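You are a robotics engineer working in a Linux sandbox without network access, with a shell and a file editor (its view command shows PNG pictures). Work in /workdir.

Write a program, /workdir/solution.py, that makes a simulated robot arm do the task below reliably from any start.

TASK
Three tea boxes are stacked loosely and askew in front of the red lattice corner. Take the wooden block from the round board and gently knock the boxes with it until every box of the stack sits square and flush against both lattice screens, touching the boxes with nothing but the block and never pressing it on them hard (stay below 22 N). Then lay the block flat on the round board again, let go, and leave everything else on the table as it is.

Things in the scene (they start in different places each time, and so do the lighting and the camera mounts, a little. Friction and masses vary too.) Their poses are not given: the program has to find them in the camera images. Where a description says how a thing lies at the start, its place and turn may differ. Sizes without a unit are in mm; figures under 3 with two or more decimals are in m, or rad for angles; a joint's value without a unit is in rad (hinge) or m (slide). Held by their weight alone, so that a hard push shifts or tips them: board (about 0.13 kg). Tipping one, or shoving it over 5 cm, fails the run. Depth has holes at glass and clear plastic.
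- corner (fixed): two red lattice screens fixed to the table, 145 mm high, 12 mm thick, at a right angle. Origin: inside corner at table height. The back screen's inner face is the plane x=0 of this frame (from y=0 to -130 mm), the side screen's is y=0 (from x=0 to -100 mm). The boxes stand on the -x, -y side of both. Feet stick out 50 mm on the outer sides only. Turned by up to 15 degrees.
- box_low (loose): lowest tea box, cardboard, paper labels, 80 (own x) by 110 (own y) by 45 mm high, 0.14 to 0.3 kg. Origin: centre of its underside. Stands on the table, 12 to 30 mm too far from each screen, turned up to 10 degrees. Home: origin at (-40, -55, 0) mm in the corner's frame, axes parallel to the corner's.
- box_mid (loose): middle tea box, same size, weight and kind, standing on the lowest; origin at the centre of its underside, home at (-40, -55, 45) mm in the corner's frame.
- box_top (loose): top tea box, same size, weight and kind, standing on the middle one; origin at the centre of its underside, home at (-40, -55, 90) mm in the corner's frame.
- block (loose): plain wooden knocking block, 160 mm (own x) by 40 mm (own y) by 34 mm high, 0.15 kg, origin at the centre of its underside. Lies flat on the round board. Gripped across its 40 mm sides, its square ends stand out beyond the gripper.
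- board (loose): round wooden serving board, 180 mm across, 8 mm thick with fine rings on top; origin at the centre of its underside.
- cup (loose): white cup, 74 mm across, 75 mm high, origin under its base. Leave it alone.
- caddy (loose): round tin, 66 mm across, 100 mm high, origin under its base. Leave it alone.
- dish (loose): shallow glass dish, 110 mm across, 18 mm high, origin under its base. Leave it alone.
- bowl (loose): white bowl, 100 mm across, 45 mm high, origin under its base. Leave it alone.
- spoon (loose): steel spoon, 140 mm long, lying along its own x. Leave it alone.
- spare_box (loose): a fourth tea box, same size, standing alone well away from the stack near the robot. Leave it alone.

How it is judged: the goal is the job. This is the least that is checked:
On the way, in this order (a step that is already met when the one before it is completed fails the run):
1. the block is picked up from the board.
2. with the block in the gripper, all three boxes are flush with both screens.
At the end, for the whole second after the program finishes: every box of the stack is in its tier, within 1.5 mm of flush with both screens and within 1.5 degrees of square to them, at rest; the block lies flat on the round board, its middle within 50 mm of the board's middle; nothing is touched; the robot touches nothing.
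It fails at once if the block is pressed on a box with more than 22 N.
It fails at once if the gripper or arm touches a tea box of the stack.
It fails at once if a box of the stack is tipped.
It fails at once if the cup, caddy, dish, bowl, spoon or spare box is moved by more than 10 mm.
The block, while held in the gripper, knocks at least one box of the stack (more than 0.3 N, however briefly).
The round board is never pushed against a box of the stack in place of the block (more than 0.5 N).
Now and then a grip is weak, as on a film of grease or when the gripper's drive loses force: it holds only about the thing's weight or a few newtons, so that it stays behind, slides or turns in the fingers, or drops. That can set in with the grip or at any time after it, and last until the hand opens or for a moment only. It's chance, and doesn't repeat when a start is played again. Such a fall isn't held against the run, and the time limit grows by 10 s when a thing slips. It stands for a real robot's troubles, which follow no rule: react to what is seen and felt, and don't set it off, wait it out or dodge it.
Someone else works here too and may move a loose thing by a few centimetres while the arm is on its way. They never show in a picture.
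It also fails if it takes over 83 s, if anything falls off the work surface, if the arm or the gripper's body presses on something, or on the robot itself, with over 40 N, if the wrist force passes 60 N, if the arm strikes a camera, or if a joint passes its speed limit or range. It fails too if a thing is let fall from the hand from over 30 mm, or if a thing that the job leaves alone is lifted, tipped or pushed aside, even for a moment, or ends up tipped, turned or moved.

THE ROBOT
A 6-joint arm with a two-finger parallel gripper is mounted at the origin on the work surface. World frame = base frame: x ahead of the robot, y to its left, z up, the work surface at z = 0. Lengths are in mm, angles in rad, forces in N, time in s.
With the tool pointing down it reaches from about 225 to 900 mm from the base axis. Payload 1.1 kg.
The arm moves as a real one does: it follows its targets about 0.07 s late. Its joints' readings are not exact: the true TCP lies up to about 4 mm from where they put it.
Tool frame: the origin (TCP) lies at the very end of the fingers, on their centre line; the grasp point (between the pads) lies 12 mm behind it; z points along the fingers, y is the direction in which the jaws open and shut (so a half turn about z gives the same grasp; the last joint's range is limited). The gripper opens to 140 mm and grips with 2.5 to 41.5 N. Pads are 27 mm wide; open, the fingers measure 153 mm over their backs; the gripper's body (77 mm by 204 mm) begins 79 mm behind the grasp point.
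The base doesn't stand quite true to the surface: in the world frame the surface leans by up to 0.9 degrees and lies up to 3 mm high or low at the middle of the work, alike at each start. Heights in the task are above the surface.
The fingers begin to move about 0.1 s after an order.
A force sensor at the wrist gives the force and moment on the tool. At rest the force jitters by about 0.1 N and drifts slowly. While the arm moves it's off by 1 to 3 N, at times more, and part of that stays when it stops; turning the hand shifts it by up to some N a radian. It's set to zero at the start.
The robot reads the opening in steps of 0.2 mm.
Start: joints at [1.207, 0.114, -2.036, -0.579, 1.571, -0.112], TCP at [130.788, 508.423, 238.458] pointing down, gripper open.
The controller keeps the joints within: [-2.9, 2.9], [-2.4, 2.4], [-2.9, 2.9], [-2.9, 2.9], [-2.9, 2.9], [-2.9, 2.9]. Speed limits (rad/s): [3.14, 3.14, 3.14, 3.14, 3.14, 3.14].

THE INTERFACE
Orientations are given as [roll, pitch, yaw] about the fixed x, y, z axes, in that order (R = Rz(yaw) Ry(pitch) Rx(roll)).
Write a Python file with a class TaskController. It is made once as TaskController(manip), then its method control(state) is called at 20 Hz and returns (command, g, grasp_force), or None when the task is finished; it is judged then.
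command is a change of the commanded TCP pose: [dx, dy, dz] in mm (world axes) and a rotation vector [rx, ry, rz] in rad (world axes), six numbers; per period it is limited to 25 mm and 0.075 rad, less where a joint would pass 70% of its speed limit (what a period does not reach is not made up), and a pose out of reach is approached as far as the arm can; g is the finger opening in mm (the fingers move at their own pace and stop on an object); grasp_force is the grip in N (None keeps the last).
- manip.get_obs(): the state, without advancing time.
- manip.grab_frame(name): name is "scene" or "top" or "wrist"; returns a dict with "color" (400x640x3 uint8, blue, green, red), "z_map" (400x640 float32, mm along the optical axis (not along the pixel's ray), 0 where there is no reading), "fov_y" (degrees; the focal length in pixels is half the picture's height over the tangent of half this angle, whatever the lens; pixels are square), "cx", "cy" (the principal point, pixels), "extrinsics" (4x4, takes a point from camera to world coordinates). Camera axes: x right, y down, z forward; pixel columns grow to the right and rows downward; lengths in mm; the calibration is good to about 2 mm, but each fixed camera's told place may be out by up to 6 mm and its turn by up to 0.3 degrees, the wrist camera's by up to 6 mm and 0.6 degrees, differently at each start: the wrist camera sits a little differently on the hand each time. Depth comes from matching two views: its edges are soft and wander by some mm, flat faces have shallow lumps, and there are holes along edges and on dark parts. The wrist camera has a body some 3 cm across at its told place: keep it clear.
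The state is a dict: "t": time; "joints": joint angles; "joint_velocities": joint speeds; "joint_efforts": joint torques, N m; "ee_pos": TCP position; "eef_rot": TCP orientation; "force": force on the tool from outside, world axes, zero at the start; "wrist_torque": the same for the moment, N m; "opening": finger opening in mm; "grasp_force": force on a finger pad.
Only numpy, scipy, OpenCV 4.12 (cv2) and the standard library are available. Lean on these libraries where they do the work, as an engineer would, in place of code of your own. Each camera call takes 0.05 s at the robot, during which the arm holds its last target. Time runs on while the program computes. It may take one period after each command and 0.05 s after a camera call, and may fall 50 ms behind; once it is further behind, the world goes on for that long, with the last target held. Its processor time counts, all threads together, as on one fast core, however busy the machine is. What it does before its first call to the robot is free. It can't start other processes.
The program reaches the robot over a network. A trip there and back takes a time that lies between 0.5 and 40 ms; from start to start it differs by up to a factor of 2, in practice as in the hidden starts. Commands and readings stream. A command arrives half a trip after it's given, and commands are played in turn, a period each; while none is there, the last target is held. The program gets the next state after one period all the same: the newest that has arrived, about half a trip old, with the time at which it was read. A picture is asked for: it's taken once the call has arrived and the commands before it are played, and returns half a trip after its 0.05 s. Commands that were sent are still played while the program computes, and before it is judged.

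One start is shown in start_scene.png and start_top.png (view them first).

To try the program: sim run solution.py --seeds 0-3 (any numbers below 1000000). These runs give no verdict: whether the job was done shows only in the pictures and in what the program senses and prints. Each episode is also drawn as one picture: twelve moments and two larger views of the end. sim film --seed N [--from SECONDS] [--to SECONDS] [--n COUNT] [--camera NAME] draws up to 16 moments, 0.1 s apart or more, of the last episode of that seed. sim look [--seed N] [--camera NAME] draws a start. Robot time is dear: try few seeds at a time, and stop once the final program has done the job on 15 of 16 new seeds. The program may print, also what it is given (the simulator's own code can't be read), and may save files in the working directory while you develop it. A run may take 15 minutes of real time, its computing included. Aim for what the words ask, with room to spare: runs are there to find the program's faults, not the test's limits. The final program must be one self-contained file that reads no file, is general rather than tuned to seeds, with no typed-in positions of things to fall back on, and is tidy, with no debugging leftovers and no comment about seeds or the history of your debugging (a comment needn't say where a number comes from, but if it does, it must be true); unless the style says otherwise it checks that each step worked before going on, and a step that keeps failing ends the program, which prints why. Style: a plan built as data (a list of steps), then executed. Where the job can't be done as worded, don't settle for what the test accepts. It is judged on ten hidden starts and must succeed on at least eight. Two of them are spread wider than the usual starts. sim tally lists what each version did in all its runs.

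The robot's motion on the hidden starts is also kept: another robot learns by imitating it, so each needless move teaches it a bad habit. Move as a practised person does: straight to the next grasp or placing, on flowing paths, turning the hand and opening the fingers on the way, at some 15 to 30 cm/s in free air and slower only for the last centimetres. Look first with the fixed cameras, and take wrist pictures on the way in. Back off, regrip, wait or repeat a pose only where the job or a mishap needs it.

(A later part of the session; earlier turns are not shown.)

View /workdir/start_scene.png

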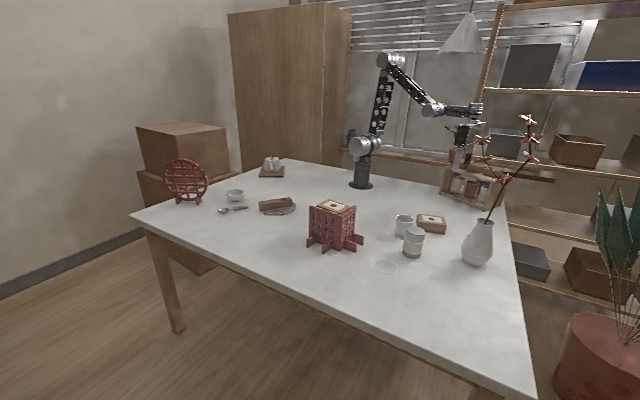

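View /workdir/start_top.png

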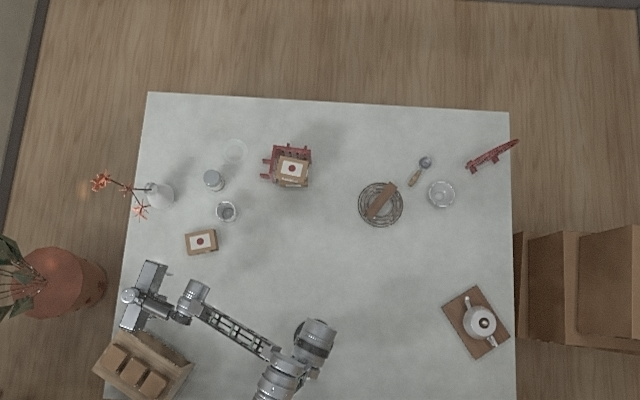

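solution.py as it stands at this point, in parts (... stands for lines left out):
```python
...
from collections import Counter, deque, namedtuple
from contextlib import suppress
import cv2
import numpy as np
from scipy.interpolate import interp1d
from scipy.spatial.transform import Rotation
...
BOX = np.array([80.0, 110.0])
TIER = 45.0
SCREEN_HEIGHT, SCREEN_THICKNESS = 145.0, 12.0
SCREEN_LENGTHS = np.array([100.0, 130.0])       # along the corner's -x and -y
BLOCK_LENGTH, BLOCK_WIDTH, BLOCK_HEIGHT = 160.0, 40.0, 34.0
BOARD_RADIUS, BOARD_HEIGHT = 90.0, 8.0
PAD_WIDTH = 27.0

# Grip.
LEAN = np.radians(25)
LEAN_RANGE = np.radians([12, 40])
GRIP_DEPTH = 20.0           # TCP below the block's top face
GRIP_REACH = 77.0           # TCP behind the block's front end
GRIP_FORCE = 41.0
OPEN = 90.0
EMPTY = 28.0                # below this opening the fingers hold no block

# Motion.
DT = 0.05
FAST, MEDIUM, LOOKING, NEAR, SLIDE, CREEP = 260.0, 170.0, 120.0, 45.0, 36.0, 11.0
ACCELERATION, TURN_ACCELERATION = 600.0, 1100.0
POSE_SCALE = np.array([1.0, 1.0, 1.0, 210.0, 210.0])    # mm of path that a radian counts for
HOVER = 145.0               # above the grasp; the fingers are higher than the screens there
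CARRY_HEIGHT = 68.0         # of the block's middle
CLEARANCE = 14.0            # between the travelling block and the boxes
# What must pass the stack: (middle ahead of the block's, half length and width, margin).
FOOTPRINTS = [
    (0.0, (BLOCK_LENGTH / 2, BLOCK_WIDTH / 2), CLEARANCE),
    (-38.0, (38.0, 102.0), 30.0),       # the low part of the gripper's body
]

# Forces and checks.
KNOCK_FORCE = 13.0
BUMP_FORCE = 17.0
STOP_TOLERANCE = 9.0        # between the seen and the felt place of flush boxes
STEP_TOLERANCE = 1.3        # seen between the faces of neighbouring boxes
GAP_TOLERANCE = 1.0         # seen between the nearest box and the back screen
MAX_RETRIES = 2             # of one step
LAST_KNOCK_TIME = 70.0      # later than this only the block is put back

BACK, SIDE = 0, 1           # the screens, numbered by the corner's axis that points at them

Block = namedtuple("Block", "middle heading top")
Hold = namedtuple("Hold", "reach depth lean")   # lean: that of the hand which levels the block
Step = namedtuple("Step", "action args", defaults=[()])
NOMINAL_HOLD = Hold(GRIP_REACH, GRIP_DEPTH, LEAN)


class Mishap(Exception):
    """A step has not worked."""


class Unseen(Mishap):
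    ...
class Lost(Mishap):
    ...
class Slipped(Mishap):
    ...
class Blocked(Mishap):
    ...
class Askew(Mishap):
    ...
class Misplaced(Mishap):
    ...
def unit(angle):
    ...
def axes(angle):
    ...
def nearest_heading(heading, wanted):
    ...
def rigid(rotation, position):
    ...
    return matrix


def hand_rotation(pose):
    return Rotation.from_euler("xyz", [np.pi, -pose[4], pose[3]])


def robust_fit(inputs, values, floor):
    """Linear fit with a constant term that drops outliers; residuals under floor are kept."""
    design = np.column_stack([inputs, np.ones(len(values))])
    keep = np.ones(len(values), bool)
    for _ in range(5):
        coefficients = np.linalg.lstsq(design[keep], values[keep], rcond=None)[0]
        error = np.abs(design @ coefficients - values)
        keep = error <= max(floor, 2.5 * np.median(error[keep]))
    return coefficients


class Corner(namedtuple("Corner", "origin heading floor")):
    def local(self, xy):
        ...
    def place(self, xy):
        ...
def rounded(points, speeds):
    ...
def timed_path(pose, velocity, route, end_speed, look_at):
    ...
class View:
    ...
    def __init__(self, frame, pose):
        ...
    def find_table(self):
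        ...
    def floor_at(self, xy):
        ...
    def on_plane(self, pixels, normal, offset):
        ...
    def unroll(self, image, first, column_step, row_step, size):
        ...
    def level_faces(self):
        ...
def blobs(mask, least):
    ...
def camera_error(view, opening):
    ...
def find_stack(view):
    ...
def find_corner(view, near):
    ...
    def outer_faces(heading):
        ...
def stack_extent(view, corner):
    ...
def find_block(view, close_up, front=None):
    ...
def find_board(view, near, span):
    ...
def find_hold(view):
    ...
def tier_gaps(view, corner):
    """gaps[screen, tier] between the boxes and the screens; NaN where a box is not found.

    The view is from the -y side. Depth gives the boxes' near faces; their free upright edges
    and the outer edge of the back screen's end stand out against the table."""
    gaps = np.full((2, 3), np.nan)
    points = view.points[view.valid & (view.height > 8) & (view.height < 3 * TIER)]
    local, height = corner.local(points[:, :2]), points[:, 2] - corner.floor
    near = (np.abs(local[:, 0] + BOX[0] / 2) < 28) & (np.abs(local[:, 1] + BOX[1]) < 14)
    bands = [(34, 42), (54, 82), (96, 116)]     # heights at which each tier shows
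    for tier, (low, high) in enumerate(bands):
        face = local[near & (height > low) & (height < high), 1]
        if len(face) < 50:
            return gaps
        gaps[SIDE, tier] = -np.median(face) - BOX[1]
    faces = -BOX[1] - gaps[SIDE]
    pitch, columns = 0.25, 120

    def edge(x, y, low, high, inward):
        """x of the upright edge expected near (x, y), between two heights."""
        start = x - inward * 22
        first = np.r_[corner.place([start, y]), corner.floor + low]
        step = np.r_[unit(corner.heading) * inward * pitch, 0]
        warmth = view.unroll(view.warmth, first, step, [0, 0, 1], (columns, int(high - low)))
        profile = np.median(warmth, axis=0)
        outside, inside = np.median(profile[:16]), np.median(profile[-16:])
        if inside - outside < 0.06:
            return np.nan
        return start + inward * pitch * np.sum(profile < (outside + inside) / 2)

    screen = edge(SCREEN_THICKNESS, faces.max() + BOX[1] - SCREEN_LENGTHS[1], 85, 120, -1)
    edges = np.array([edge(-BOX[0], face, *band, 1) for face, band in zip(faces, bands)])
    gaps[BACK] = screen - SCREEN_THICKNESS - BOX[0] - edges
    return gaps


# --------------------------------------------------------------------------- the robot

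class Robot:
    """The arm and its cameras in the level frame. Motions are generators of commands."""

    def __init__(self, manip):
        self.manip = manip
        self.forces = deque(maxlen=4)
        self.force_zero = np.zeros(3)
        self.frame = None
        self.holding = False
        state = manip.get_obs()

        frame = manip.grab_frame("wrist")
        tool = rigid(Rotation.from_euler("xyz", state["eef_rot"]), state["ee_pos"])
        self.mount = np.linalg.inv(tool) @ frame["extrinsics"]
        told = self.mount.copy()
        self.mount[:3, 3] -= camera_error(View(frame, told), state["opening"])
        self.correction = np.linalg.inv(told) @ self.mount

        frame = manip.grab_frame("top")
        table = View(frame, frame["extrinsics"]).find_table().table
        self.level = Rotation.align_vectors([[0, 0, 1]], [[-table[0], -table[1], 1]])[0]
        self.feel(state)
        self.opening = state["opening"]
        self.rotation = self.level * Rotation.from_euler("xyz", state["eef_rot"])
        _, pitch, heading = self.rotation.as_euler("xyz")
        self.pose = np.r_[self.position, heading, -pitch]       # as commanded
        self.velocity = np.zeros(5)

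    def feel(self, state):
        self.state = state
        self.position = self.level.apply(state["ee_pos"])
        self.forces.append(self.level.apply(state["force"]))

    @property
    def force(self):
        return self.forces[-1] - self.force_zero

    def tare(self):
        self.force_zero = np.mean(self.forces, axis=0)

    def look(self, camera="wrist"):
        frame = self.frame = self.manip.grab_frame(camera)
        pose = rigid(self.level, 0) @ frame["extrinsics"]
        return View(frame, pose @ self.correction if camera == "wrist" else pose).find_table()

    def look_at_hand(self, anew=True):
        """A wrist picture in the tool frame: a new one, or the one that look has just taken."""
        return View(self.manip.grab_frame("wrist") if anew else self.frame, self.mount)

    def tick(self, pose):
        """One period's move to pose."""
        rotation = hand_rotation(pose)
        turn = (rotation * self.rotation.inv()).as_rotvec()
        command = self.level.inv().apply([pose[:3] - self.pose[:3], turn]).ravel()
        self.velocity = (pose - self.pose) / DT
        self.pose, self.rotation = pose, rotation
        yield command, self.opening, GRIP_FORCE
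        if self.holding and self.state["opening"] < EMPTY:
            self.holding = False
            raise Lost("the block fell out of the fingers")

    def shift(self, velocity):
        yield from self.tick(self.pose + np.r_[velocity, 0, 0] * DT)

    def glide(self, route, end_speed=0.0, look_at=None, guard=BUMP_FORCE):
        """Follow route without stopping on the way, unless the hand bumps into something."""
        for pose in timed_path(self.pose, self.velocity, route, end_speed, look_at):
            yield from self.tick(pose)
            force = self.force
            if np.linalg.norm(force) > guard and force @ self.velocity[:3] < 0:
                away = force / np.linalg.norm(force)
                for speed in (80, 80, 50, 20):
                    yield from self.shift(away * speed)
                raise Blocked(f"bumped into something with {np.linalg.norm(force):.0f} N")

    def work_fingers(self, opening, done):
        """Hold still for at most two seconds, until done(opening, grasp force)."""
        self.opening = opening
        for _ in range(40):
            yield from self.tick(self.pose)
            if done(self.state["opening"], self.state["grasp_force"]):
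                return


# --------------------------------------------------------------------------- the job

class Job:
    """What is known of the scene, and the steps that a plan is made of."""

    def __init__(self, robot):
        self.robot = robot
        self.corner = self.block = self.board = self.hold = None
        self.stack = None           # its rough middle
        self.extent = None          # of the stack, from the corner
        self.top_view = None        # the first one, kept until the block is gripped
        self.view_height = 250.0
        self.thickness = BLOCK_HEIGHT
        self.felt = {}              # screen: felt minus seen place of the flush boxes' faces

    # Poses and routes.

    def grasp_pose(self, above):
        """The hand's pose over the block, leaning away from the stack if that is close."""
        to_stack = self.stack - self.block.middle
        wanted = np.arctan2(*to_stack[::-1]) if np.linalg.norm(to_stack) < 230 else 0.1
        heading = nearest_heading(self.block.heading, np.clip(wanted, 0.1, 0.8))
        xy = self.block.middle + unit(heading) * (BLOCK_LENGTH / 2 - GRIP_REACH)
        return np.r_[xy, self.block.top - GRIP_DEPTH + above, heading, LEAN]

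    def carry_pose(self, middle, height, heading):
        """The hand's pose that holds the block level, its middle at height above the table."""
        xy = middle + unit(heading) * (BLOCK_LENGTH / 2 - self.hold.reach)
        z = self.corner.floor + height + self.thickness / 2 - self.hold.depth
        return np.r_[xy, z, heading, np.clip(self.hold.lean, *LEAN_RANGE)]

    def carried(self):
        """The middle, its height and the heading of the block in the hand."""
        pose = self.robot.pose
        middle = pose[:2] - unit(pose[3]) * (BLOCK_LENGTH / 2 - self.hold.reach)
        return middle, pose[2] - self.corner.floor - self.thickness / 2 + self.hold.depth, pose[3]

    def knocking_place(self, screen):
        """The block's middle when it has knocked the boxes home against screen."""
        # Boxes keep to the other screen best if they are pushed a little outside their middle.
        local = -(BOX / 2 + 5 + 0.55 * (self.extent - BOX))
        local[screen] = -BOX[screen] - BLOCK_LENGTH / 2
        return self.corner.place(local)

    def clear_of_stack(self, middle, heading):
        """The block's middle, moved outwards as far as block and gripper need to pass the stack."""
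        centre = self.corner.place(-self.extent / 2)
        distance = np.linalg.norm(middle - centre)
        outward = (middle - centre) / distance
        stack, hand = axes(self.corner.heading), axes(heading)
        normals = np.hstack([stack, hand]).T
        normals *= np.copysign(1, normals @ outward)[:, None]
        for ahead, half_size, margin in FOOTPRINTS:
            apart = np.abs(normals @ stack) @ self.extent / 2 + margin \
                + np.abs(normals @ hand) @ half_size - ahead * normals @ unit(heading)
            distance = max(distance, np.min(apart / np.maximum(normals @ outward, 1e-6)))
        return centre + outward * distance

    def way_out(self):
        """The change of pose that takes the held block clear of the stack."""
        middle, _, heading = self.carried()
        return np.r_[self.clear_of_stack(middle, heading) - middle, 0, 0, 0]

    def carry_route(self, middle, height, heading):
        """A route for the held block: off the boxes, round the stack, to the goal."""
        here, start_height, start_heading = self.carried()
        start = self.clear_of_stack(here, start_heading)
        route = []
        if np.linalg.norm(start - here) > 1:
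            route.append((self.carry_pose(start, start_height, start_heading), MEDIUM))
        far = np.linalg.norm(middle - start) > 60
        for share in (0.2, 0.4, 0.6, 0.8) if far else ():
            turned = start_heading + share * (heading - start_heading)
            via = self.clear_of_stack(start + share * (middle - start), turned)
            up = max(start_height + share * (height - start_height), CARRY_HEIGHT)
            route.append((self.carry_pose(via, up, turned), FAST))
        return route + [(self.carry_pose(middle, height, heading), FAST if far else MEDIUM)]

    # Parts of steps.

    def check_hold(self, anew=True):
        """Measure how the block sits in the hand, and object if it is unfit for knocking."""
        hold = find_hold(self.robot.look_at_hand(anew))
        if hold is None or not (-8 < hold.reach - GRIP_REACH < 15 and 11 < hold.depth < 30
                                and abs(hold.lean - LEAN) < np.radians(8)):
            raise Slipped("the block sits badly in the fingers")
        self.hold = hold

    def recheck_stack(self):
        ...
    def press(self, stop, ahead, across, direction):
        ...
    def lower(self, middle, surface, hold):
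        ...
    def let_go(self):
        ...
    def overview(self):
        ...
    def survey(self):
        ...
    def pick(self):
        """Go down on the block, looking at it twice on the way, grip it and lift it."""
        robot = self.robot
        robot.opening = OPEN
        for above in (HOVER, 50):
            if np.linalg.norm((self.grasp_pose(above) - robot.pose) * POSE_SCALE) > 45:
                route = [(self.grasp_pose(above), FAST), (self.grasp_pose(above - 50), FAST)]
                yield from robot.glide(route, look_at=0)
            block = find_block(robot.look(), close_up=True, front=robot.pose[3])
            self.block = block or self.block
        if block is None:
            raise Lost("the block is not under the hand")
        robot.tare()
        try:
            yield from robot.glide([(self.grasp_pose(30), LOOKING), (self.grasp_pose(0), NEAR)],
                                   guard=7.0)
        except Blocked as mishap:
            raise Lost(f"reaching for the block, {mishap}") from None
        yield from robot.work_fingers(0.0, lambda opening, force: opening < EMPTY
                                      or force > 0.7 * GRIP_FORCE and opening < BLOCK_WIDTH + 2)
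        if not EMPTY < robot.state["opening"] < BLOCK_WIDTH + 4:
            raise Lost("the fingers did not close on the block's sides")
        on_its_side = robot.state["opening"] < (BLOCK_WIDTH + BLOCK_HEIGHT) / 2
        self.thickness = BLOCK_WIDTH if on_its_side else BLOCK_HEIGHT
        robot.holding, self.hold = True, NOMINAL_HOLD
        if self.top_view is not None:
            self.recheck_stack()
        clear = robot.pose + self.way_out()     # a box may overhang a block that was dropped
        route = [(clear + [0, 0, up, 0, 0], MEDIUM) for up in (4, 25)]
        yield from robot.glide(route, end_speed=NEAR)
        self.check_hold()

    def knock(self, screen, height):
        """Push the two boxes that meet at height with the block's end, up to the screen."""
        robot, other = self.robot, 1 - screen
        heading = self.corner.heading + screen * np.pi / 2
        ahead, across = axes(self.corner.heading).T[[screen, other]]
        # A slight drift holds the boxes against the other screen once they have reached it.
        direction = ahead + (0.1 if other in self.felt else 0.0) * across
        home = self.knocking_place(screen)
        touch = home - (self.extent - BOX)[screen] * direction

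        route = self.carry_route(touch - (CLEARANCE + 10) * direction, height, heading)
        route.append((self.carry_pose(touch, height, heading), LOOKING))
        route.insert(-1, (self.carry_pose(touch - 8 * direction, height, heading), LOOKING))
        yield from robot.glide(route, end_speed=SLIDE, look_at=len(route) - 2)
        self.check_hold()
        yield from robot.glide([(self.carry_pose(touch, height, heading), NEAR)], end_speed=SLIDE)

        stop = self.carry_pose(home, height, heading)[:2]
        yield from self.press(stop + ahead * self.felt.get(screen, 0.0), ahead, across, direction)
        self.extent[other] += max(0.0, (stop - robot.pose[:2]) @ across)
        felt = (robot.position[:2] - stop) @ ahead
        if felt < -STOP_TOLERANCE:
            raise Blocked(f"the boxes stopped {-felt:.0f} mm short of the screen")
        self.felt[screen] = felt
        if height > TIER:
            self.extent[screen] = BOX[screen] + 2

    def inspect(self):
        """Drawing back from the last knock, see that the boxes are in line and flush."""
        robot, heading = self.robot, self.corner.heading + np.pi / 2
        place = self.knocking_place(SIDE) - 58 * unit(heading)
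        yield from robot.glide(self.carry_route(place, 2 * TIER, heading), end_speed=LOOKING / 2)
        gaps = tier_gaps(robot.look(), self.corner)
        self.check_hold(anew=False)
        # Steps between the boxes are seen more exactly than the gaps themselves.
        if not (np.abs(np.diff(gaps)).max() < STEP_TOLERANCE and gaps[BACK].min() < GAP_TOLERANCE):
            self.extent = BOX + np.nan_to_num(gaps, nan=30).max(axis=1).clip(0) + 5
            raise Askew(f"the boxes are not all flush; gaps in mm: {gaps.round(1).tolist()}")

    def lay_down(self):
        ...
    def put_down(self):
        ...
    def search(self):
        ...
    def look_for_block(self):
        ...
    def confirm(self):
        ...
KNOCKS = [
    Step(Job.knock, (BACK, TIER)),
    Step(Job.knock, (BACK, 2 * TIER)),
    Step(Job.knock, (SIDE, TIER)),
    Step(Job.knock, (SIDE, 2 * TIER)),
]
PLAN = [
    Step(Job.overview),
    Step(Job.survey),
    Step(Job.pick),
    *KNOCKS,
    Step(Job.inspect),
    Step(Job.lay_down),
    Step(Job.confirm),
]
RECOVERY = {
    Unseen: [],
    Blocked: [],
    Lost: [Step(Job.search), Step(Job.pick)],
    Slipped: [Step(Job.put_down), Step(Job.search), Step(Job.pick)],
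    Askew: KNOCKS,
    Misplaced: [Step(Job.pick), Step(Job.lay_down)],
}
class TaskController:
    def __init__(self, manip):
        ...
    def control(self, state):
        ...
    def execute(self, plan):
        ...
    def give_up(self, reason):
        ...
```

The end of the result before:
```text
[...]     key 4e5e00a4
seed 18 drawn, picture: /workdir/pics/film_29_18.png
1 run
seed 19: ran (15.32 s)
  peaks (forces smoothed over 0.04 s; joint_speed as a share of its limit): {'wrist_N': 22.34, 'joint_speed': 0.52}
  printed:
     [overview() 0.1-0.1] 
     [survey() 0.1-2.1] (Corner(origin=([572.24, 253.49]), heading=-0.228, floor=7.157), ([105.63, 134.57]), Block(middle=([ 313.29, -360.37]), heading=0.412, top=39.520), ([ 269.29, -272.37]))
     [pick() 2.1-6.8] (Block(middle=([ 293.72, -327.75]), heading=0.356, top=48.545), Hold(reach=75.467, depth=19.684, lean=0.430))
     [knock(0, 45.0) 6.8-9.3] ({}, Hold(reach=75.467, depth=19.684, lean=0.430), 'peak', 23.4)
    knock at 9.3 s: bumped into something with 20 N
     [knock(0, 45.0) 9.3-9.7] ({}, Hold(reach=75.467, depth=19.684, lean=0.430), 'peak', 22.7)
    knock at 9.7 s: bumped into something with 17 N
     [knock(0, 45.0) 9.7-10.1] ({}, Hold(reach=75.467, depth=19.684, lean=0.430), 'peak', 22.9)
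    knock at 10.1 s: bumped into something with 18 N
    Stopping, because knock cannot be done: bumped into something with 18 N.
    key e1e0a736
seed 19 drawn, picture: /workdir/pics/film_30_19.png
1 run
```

```bash
cd /workdir; python3 - <<'E'
import pickle,numpy as np
np.set_printoptions(precision=2,suppress=True,linewidth=200)
for k,a,b in(('4e5e00a4',7.2,8.1),('e1e0a736',8.5,9.4)):
    d=pickle.load(open('d/r%s.pkl'%k,'rb'))
    for st,p,tag in d['log']:
        if a<=st['t']<=b: print('%.2f'%st['t'],p,d['level'].apply(st['ee_pos'])-p[:3],st['force'],st['wrist_torque'],st['joints'])
E
sim film --seed 19 --from 8.6 --to 9.6 --n 4 --camera scene; python3 - <<'E'
import pickle,glob,numpy as np
for fn in glob.glob('/workdir/old/r*.pkl')+glob.glob('/workdir/d/r*.pkl'):
    d=pickle.load(open(fn,'rb'));J=np.array([l[0]['joints'] for l in d['log']]);P=np.array([l[1] for l in d['log'] if l[2]=='knock'])
    print(fn[-12:],J.min(0).round(2),J.max(0).round(2),np.hypot(P[:,0],P[:,1]).min().round())
E
```

```text
7.22 [ 415.01 -150.12   71.95   -0.34    0.43] [ -1.84 -13.05   0.5 ] [-1.64 -0.51 -1.  ] [ 0.05  0.49 -0.03] [-0.54  0.64 -2.65 -2.15  1.64 -0.18]
7.27 [ 416.9  -137.77   71.95   -0.33    0.43] [ -3.22 -15.28   0.38] [-0.88 -1.21 -0.58] [ 0.05  0.45 -0.06] [-0.52  0.65 -2.66 -2.16  1.63 -0.16]
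7.32 [ 418.87 -124.83   71.95   -0.33    0.43] [ -3.29 -16.51   0.45] [-0.14 -1.98 -2.68] [ 0.08  0.4  -0.03] [-0.49  0.65 -2.67 -2.17  1.62 -0.14]
7.37 [ 420.57 -111.87   71.95   -0.32    0.43] [ -2.73 -16.71   0.56] [ 1.45 -0.2  -2.78] [ 0.13  0.38 -0.02] [-0.45  0.65 -2.67 -2.18  1.61 -0.11]
7.42 [420.38 -98.83  71.95  -0.31   0.43] [ -0.64 -16.57   0.7 ] [ 1.59  0.04 -1.38] [ 0.13  0.35 -0.01] [-0.42  0.66 -2.68 -2.19  1.6  -0.09]
7.47 [417.91 -86.07  71.95  -0.3    0.43] [  2.54 -16.12   1.01] [ 2.3   1.   -0.67] [ 0.16  0.31 -0.01] [-0.38  0.66 -2.68 -2.2   1.59 -0.07]
7.52 [413.17 -73.99  71.95  -0.29   0.43] [  5.89 -15.22   1.37] [ 1.55  0.03 -0.43] [0.14 0.29 0.01] [-0.35  0.67 -2.69 -2.22  1.58 -0.05]
7.57 [406.47 -62.88  71.95  -0.28   0.43] [  8.77 -13.9    1.65] [ 1.57 -0.67 -1.26] [ 0.14  0.3  -0.  ] [-0.32  0.67 -2.71 -2.24  1.57 -0.03]
7.62 [399.85 -51.76  71.33  -0.27   0.43] [  9.47 -13.45   2.36] [ 2.08  0.99 -0.47] [ 0.12  0.36 -0.02] [-0.3   0.68 -2.73 -2.28  1.57 -0.02]
7.67 [394.92 -39.93  69.54  -0.26   0.43] [  7.75 -14.64   3.81] [ 0.16 -2.36 -0.12] [-0.18  0.35 -0.23] [-0.27  0.7  -2.75 -2.31  1.56 -0.  ]
7.72 [391.93 -27.79  66.6   -0.25   0.43] [  5.03 -15.74   5.4 ] [-0.44 -2.28 -0.79] [-0.43  0.41 -0.46] [-0.24  0.72 -2.77 -2.35  1.55  0.02]
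7.77 [390.89 -16.71  63.    -0.24   0.43] [  2.09 -15.05   6.15] [-0.39 -1.8  -0.88] [-0.3   0.45 -0.41] [-0.21  0.75 -2.78 -2.38  1.54  0.04]
7.82 [391.14  -7.2   59.31  -0.23   0.43] [ -0.62 -15.18   6.07] [ -6.98 -14.77   4.19] [-2.5   0.89 -2.18] [-0.18  0.77 -2.78 -2.41  1.52  0.06]
7.87 [389.39 -10.67  60.26  -0.23   0.43] [-0.6  -5.4   1.46] [-10.77 -13.15   4.35] [-2.92  1.65 -3.23] [-0.15  0.79 -2.78 -2.43  1.51  0.08]
7.92 [387.63 -14.13  61.22  -0.23   0.43] [-0.75  2.34 -2.06] [-5.49 -5.64 -0.12] [-0.99  1.19 -1.19] [-0.15  0.8  -2.79 -2.43  1.52  0.07]
7.97 [386.54 -16.3   61.82  -0.23   0.43] [-0.61  4.49 -2.33] [-1.   -0.78 -2.51] [ 0.05  0.7  -0.11] [-0.16  0.8  -2.79 -2.44  1.53  0.06]
8.02 [386.1  -17.16  62.06  -0.23   0.43] [-0.25  3.28 -1.16] [ 0.82 -0.57 -1.27] [ 0.06  0.39 -0.04] [-0.17  0.8  -2.79 -2.44  1.54  0.05]
8.07 [386.27 -16.19  61.71  -0.23   0.43] [-0.35  0.55  0.13] [ 0.5  -0.58 -1.33] [ 0.02  0.39 -0.05] [-0.17  0.8  -2.79 -2.45  1.54  0.05]
8.52 [337.35  53.93  72.47  -0.04   0.43] [ 18.75 -24.3   -3.42] [ 0.38 -0.88 -2.42] [0.01 0.41 0.  ] [-0.1   0.83 -2.88 -2.55  1.59 -0.06]
8.57 [338.71  66.66  72.45  -0.06   0.43] [ 18.75 -24.33  -3.41] [ 0.8   0.08 -1.  ] [ 0.02  0.39 -0.  ] [-0.04  0.82 -2.87 -2.52  1.57 -0.  ]
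8.62 [340.06  79.38  72.19  -0.07   0.43] [ 18.81 -24.35  -3.05] [-0.35  0.04 -1.85] [ 0.01  0.39 -0.03] [ 0.01  0.8  -2.85 -2.49  1.54  0.06]
8.67 [341.41  92.09  71.63  -0.08   0.43] [ 18.92 -24.36  -2.45] [ 0.23  0.14 -0.96] [ 0.02  0.4  -0.01] [ 0.06  0.78 -2.84 -2.46  1.52  0.12]
8.72 [342.75 104.79  70.77  -0.1    0.43] [ 19.04 -24.35  -1.79] [-1.23 -0.44 -1.65] [ 0.    0.38 -0.01] [ 0.11  0.77 -2.83 -2.42  1.49  0.17]
8.77 [344.1  117.46  69.62  -0.11   0.43] [ 19.12 -24.33  -1.19] [ 0.16 -0.86 -0.41] [ 0.04  0.39 -0.02] [ 0.16  0.75 -2.81 -2.39  1.47  0.23]
8.82 [345.44 130.11  68.16  -0.12   0.43] [ 19.17 -24.3   -0.67] [-0.42 -0.44 -1.27] [ 0.04  0.39 -0.01] [ 0.21  0.73 -2.8  -2.35  1.44  0.29]
8.87 [346.77 142.72  66.4   -0.14   0.43] [ 19.21 -24.27  -0.21] [-0.53 -0.44 -1.88] [ 0.03  0.39 -0.01] [ 0.25  0.72 -2.78 -2.31  1.42  0.34]
8.92 [348.1  155.29  64.35  -0.15   0.43] [ 19.22 -24.24   0.21] [ 0.35 -0.17 -2.41] [ 0.04  0.41 -0.01] [ 0.3   0.71 -2.76 -2.27  1.4   0.39]
8.97 [349.43 167.8   62.    -0.16   0.43] [ 19.23 -24.39   0.6 ] [-4.69  1.67  0.4 ] [-0.39  1.01 -0.78] [ 0.34  0.7  -2.74 -2.23  1.38  0.45]
9.02 [350.74 180.21  59.44  -0.18   0.43] [ 18.83 -25.41   0.71] [-2.21 -3.83 -0.43] [-0.43  0.6  -0.39] [ 0.37  0.69 -2.72 -2.19  1.36  0.5 ]
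9.07 [351.94 191.51  57.1   -0.19   0.43] [ 18.99 -26.5    0.7 ] [ -7.68 -17.75   4.47] [-3.31  0.88 -2.74] [ 0.41  0.69 -2.7  -2.16  1.33  0.55]
9.12 [350.42 187.96  58.15  -0.19   0.43] [ 20.38 -17.08  -2.77] [ -9.79 -21.11   2.58] [-4.58  1.04 -4.19] [ 0.44  0.68 -2.68 -2.13  1.31  0.58]
9.17 [348.9  184.41  59.2   -0.19   0.43] [ 21.44 -12.16  -3.79] [ -3.62 -21.29   1.44] [-4.26  0.51 -3.71] [ 0.44  0.68 -2.68 -2.12  1.3   0.59]
9.22 [347.96 182.19  59.85  -0.19   0.43] [ 21.35 -10.39  -3.94] [ -1.79 -13.67   0.  ] [-2.62  0.47 -2.26] [ 0.44  0.68 -2.69 -2.13  1.31  0.59]
9.27 [347.58 181.3   60.12  -0.19   0.43] [ 20.76 -10.03  -3.73] [-1.24 -7.89 -1.49] [-1.39  0.46 -1.19] [ 0.43  0.68 -2.69 -2.13  1.32  0.58]
9.32 [347.76 182.33  59.89  -0.19   0.43] [ 20.27 -11.29  -3.24] [-0.54 -5.49 -2.1 ] [-0.94  0.49 -0.85] [ 0.43  0.68 -2.69 -2.14  1.32  0.58]
9.37 [348.11 184.35  59.43  -0.19   0.43] [ 19.93 -13.16  -2.77] [-0.73 -6.33 -1.72] [-1.17  0.6  -1.02] [ 0.43  0.68 -2.69 -2.14  1.32  0.58]
picture: /workdir/pics/part_0_19.png
2618287b.pkl [-0.88 -0.08 -2.59 -2.12  1.34 -1.8 ] [ 1.21  0.75 -1.89 -0.57  2.    0.5 ] 468.0
b821a21b.pkl [-1.03 -0.09 -2.73 -2.35  1.28 -2.05] [ 1.21  0.78 -1.81 -0.51  2.01  0.68] 412.0
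62c8c23a.pkl [-1.12 -0.16 -2.81 -2.47  1.42 -2.07] [ 1.21  0.83 -1.96 -0.58  1.99  0.33] 384.0
8725e2fc.pkl [-1.02 -0.21 -2.51 -2.06  1.57 -2.08] [ 1.21  0.75 -1.57 -0.49  1.99 -0.11] 498.0
050a797a.pkl [-0.78 -0.1  -2.55 -2.13  1.42 -1.82] [ 1.21  0.75 -1.89 -0.58  2.    0.31] 482.0
c1d570f6.pkl [-1.   -0.13 -2.69 -2.35  1.56 -2.04] [ 1.21  0.86 -1.61 -0.38  1.99 -0.01] 428.0
efeb1c7d.pkl [-0.83 -0.2  -2.58 -2.17  1.37 -2.01] [ 1.21  0.78 -1.77 -0.58  1.99  0.42] 467.0
053a6443.pkl [-1.04 -0.18 -2.71 -2.29  1.57 -2.12] [ 1.21  0.77 -1.79 -0.55  1.99 -0.11] 420.0
6459982c.pkl [-0.85 -0.2  -2.6  -2.11  1.47 -1.92] [ 1.21  0.73 -1.74 -0.5   1.99  0.19] 459.0
18284cdc.pkl [-0.98 -0.29 -2.62 -2.1   1.57 -2.32] [ 1.21  0.8  -1.55 -0.38  1.99 -0.11] 453.0
d48f6e55.pkl [-1.02 -0.18 -2.63 -2.2   1.41 -1.95] [ 1.21  0.76 -1.9  -0.51  1.99  0.32] 450.0
892615af.pkl [-0.71 -0.05 -2.59 -2.17  1.3  -1.66] [ 1.21  0.81 -2.04 -0.58  2.    0.61] 454.0
16aead95.pkl [-1.17 -0.07 -2.68 -2.11  1.57 -2.11] [ 1.21  0.74 -1.62 -0.47  1.99 -0.04] 413.0
606a9774.pkl [-0.72 -0.2  -2.58 -2.13  1.45 -1.85] [ 1.21  0.77 -1.91 -0.58  1.99  0.25] 464.0
48752057.pkl [-1.02 -0.13 -2.67 -2.22  1.42 -2.01] [ 1.21  0.74 -1.96 -0.56  2.    0.32] 430.0
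12d36a7a.pkl [-1.19 -0.16 -2.79 -2.32  1.51 -2.14] [ 1.21  0.81 -1.88 -0.52  1.99  0.12] 394.0
75c8a2f1.pkl [-0.89 -0.26 -2.77 -2.43  1.5  -2.02] [ 1.21  0.83 -2.01 -0.58  2.02  0.11] 395.0
e1e0a736.pkl [-1.19 -0.32 -2.9  -2.64  1.29 -1.58] [ 1.21  0.9  -2.04 -0.58  2.    0.63] 312.0
4e5e00a4.pkl [-0.68 -0.33 -2.8  -2.51  1.5  -0.43] [ 1.21  0.85 -2.04 -0.58  1.75  0.11] 380.0
```

```bash
cd /workdir; python3 - <<'E'
import pickle,glob,numpy as np
from scipy.spatial.transform import Rotation as R
from scipy.optimize import least_squares
S=[l[0] for fn in glob.glob('old/r*.pkl')+glob.glob('d/r*.pkl') for l in pickle.load(open(fn,'rb'))['log'][::5]]
J=np.array([s['joints'] for s in S]);P=np.array([s['ee_pos'] for s in S]);Z=R.from_euler('xyz',[s['eef_rot'] for s in S]).as_matrix()[:,:,2]
print(J[:,2].min(),J[:,3].min())
m=J[:,2]<-2.6
def res(x):
    W=P[m]-x[0]*Z[m];return np.hypot(W[:,0],W[:,1])+x[1]*(W[:,2]-300)-x[2]-x[3]*(J[m,2]+2.9)
r=least_squares(res,[250,0,200,300]);print(r.x,res(r.x).std(),m.sum(),np.ptp(P[m,2]))
# planar model
q2,q3,q4,q5=J[:,1],J[:,2],J[:,3],J[:,4];rad=P[:,0]*np.cos(J[:,0])+P[:,1]*np.sin(J[:,0])
for s3 in(1,-1):
  for s4 in(1,-1):
    a,b=q2,q2+s3*q3;c=b+s4*q4
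    zr=Z[:,0]*np.cos(J[:,0])+Z[:,1]*np.sin(J[:,0])
    A=np.c_[np.sin(a),np.cos(a),np.sin(b),np.cos(b),np.sin(c),np.cos(c),zr,a*0+1]
    x=np.linalg.lstsq(A,rad,rcond=None)[0];print(s3,s4,x.round(1),(A@x-rad).std().round(2))
    A[:,6]=Z[:,2];x=np.linalg.lstsq(A,P[:,2],rcond=None)[0];print('    ',x.round(1),(A@x-P[:,2]).std().round(2))
E
```

```text
-2.8971212470755434 -2.63931748412194
[1.92334919e+02 2.13269933e-01 2.59839080e+02 3.68412758e+02] 7.092393376838081 165 198.89867959213143
1 1 [-21.3 512.1  71.3 331.3 -27.5 -32.3 237.4 158.3] 3.62
     [-707.6   35.9 -433.6  222.7  118.8  120.1   40.9  164.8] 8.03
1 -1 [-320.6  252.   -78.6  344.8   20.6   77.8  155.   367. ] 4.57
     [-190.4 1049.3   94.1  126.8  178.7  -57.7 -209.7 -687.5] 15.74
-1 1 [436.8  -0.  380.2  -0.  153.8  -0.  233.    0. ] 0.0
     [ -0.  436.8  -0.  380.2   0.  153.8 233.  245.5] 0.0
-1 -1 [ 4.375e+02 -1.000e-01  3.572e+02  9.590e+01 -2.320e+01 -4.800e+00
  2.001e+02  2.301e+02] 1.53
     [ -40.5  356.7   22.4  811.8 -127.3   62.1  513.6  938.7] 6.88
```

```bash
cd /workdir; python3 - <<'E'
s=open('solution.py').read()
def rep(a,b):
    global s
    assert s.count(a)==1,a
    s=s.replace(a,b)
def between(a,b,new):
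    global s
    i=s.index(a);j=s.index(b,i);s=s[:i]+new+s[j:]
rep("LEAN = np.radians(25)\nLEAN_RANGE = np.radians([12, 40])\n","LEAN, LEAST_LEAN = np.radians([25, 5])      # less than LEAN where the base is in the way\nLEVELLING_RANGE = np.radians([-3, 38])      # leans used to level a block that has slipped\n")
s=s.replace("LEAN_RANGE","LEVELLING_RANGE")
rep("HOVER = 145.0 ","INNER_REACH = 272.0         # nearest to the base axis that the upright hand goes near the table\nREACH_PER_LEAN = 218.0      # and how that grows with each radian of lean towards the base\nHOVER = 145.0 ")
rep("(-38.0, (38.0, 102.0), 30.0),       # the low part of the gripper's body","(-25.0, (50.0, 102.0), 25.0),       # the low part of the gripper's body")
rep("BUMP_FORCE = 17.0","BUMP_FORCE = 10.0")
rep("NOMINAL_HOLD = Hold(GRIP_REACH, GRIP_DEPTH, LEAN)\n","")
rep("from scipy.spatial","from scipy.optimize import nnls\nfrom scipy.spatial")
rep("def robust_fit",'''def within_reach(pose):
    """pose, moved out from the base if it would fold the elbow to its limit."""
    radius = np.linalg.norm(pose[:2])
    least = INNER_REACH + REACH_PER_LEAN * pose[4] * max(0.0, unit(pose[3]) @ pose[:2] / radius)
    return np.r_[pose[:2] * max(1.0, least / radius), pose[2:]]


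def least_bent(points, outward):
    """The smoothest line between the end points with the others moved only along outward."""
    bending = np.kron(np.diff(np.eye(len(points)), 2, axis=0), np.eye(2))
    moves = block_diag(*outward[:, :, None])[:, 1:-1]
    amounts = nnls(bending @ moves, -bending @ points.ravel())[0]
    return points + (moves @ amounts).reshape(-1, 2)


def robust_fit''')
rep("from scipy.optimize","from scipy.linalg import block_diag\nfrom scipy.optimize")
rep('''        rotation = hand_rotation(pose)
        turn''','''        pose = within_reach(pose)
        rotation = hand_rotation(pose)
        turn''')
between("            force = self.force\n","    def work_fingers",'''            backwards = -self.velocity[:3] / max(np.linalg.norm(self.velocity[:3]), CREEP)
            if (resistance := self.force @ backwards) > guard:
                for speed in (100, 100, 60, 20):
                    yield from self.shift(backwards * speed)
                raise Blocked(f"bumped into something with {resistance:.0f} N")

''')
rep('''        return np.r_[xy, self.block.top - GRIP_DEPTH + above, heading, LEAN]
''','''        lean = self.lean_for(xy)
        return np.r_[xy, self.block.top - GRIP_DEPTH + above, heading, lean]

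    def lean_for(self, grasp):
        """As much lean as the arm has room for, at the grasp and between its base and the stack."""
        places = [grasp]
        if self.corner is not None:
            x = -self.extent[0] - RUN_UP - GRIP_REACH
            places += [self.corner.place([x, y]) for y in (-BOX[1] / 2, -self.extent[1] - 30)]
        room = np.linalg.norm(places, axis=1).min() - INNER_REACH - 8
        return np.clip(room / REACH_PER_LEAN, LEAST_LEAN, LEAN)
''')
rep("# What must pass","RUN_UP = 22.0               # from where the block turns in, to the nearest box\n# What must pass")
rep("touch - (CLEARANCE + 10) * direction","touch - RUN_UP * direction")
between("        far = np.linalg.norm(middle - start)","    # Parts of",'''        if np.linalg.norm(middle - start) < 60:
            return route + [(self.carry_pose(middle, height, heading), MEDIUM)]
        shares = np.linspace(0, 1, 21)
        headings = start_heading + shares * (heading - start_heading)
        vias = start + shares[:, None] * (middle - start)
        vias[1:-1] = [self.clear_of_stack(*via) for via in zip(vias[1:-1], headings[1:-1])]
        outward = vias - self.corner.place(-self.extent / 2)
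        vias = least_bent(vias, outward / np.linalg.norm(outward, axis=1)[:, None])
        low_ends = np.minimum([start_height, height], CARRY_HEIGHT) - CARRY_HEIGHT
        heights = np.maximum(start_height + shares * (height - start_height), CARRY_HEIGHT
                             + low_ends[0] * (1 - shares) ** 8 + low_ends[1] * shares ** 8)
        return route + [(self.carry_pose(*via), FAST) for via in zip(vias, heights, headings)][1:]

''')
rep("abs(hold.lean - LEAN) < np.radians(8)","abs(hold.lean - self.grasp_lean) < np.radians(8)")
rep("        robot.holding, self.hold = True, NOMINAL_HOLD\n","        robot.holding, self.grasp_lean = True, robot.pose[4]\n        self.hold = Hold(GRIP_REACH, GRIP_DEPTH, self.grasp_lean)\n")
rep("        self.thickness = BLOCK_HEIGHT\n","        self.thickness = BLOCK_HEIGHT\n        self.grasp_lean = LEAN\n")
rep('''        yield from robot.glide(route, end_speed=SLIDE, look_at=len(route) - 2)
''','''        try:
            yield from robot.glide(route, end_speed=SLIDE, look_at=len(route) - 2)
        except Blocked:
            self.extent = self.extent + 15      # a box stands further out than was thought
            raise
''')
rep('''        yield from robot.glide(self.carry_route(place, 2 * TIER, heading), end_speed=LOOKING / 2)
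''','''        route = self.carry_route(place, 2 * TIER, heading)
        route[-1][0][4] = LEAN      # the camera needs this lean to see all three tiers
        yield from robot.glide(route, end_speed=LOOKING / 2)
''')
open('solution.py','w').write(s)
E
cat > off.py <<'E'
from solution import *
import time
rng=np.random.default_rng(0)
class R: pass
def rect(c,h,a): return c+np.array([[1,1],[1,-1],[-1,-1],[-1,1]])*h@axes(a).T
def dist(A,B):
    f=lambda A,B:min(-cv2.pointPolygonTest(B.astype('f4'),(float(p[0]),float(p[1])),True) for p in A);return min(f(A,B),f(B,A))
def q34(p):
    b=np.arctan2(p[1],p[0]);l=np.arctan(np.tan(p[4])*np.cos(p[3]-b));r=np.hypot(*p[:2])
    wr=r-233*np.sin(l)-153.8*np.cos(l);wz=p[2]+233*np.cos(l)-153.8*np.sin(l)-245.5;D=np.hypot(wr,wz)
    q3=-np.arccos(np.clip((D*D-436.8**2-380.2**2)/2/436.8/380.2,-1,1));q2=np.arctan2(wr,wz)-np.arccos(np.clip((436.8**2+D*D-380.2**2)/2/436.8/D,-1,1))
    return q3,np.pi/2-l-q2+q3
out=[];im=np.full((1200,1800,3),255,'u1');T=0
for n in range(300):
    j=Job(R());r=j.robot;j.corner=c=Corner(rng.uniform([525,-10],[750,290]),rng.uniform(-.35,.35),7.);j.extent=BOX+rng.uniform(20,45,2);j.stack=c.place(-j.extent/2)
    while 1:
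        b=rng.uniform([250,-450],[590,-130])
        if np.linalg.norm(b-j.stack)>250:break
    j.block=Block(b,rng.uniform(-1.4,1.4),49.);r.pose=j.grasp_pose(25);j.hold=Hold(77,20,r.pose[4]);r.velocity=np.zeros(5);row=[np.degrees(r.pose[4])];Q=[]
    for screen in(0,1,2):
        if screen<2:
            h=c.heading+screen*np.pi/2;home=j.knocking_place(screen);touch=home-(j.extent-BOX)[screen]*unit(h)
            t=time.time();route=j.carry_route(touch-RUN_UP*unit(h),45,h)+[(j.carry_pose(touch-8*unit(h),45,h),LOOKING)]
        else: route=j.carry_route(b,68,.9)
        P=np.array([within_reach(p) for p in timed_path(r.pose,r.velocity,route,36,None)]);T=max(T,time.time()-t)
        S=rect(c.place(-j.extent/2),j.extent/2,c.heading)
        ds=[dist(rect(p[:2]-3*unit(p[3]),np.array([80,20]),p[3]),S) for p in P]
        row+=[min(ds[10 if screen else 0:-6]),len(P)*DT,np.abs(np.diff(P[:,:3],axis=0)).max()];Q+=[q34(p) for p in P]
        if n<12:
            o=lambda X:(np.c_[350-X[:,1],780-X[:,0]]*.55+[n%4*450,n//4*400+30]).astype('i4')
            cv2.polylines(im,[o(S)],1,(0,0,255));cv2.polylines(im,[o(P)],0,(0,0,0))
            for p in P[::8]:cv2.polylines(im,[o(rect(p[:2]-3*unit(p[3]),np.array([80,20]),p[3]))],1,(200,160,100))
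        if screen<2: r.pose=j.carry_pose(home-58*screen*unit(h),90,h);j.extent[screen]=BOX[screen]+2
    out.append(row+list(np.min(Q,0)))
np.set_printoptions(precision=2,suppress=True,linewidth=200);print('lean | (clear,time,step)x3 | q3 q4');print(np.percentile(out,[0,2,10,50,100],axis=0),T);cv2.imwrite('a.png',im)
E
python3 off.py
```

View /workdir/a.png

```text
Traceback (most recent call last):
  File "/workdir/off.py", line 28, in <module>
    row+=[min(ds[10 if screen else 0:-6]),len(P)*DT,np.abs(np.diff(P[:,:3],axis=0)).max()];Q+=[q34(p) for p in P]
          ~~~^^^^^^^^^^^^^^^^^^^^^^^^^^^^
ValueError: min() iterable argument is empty
```

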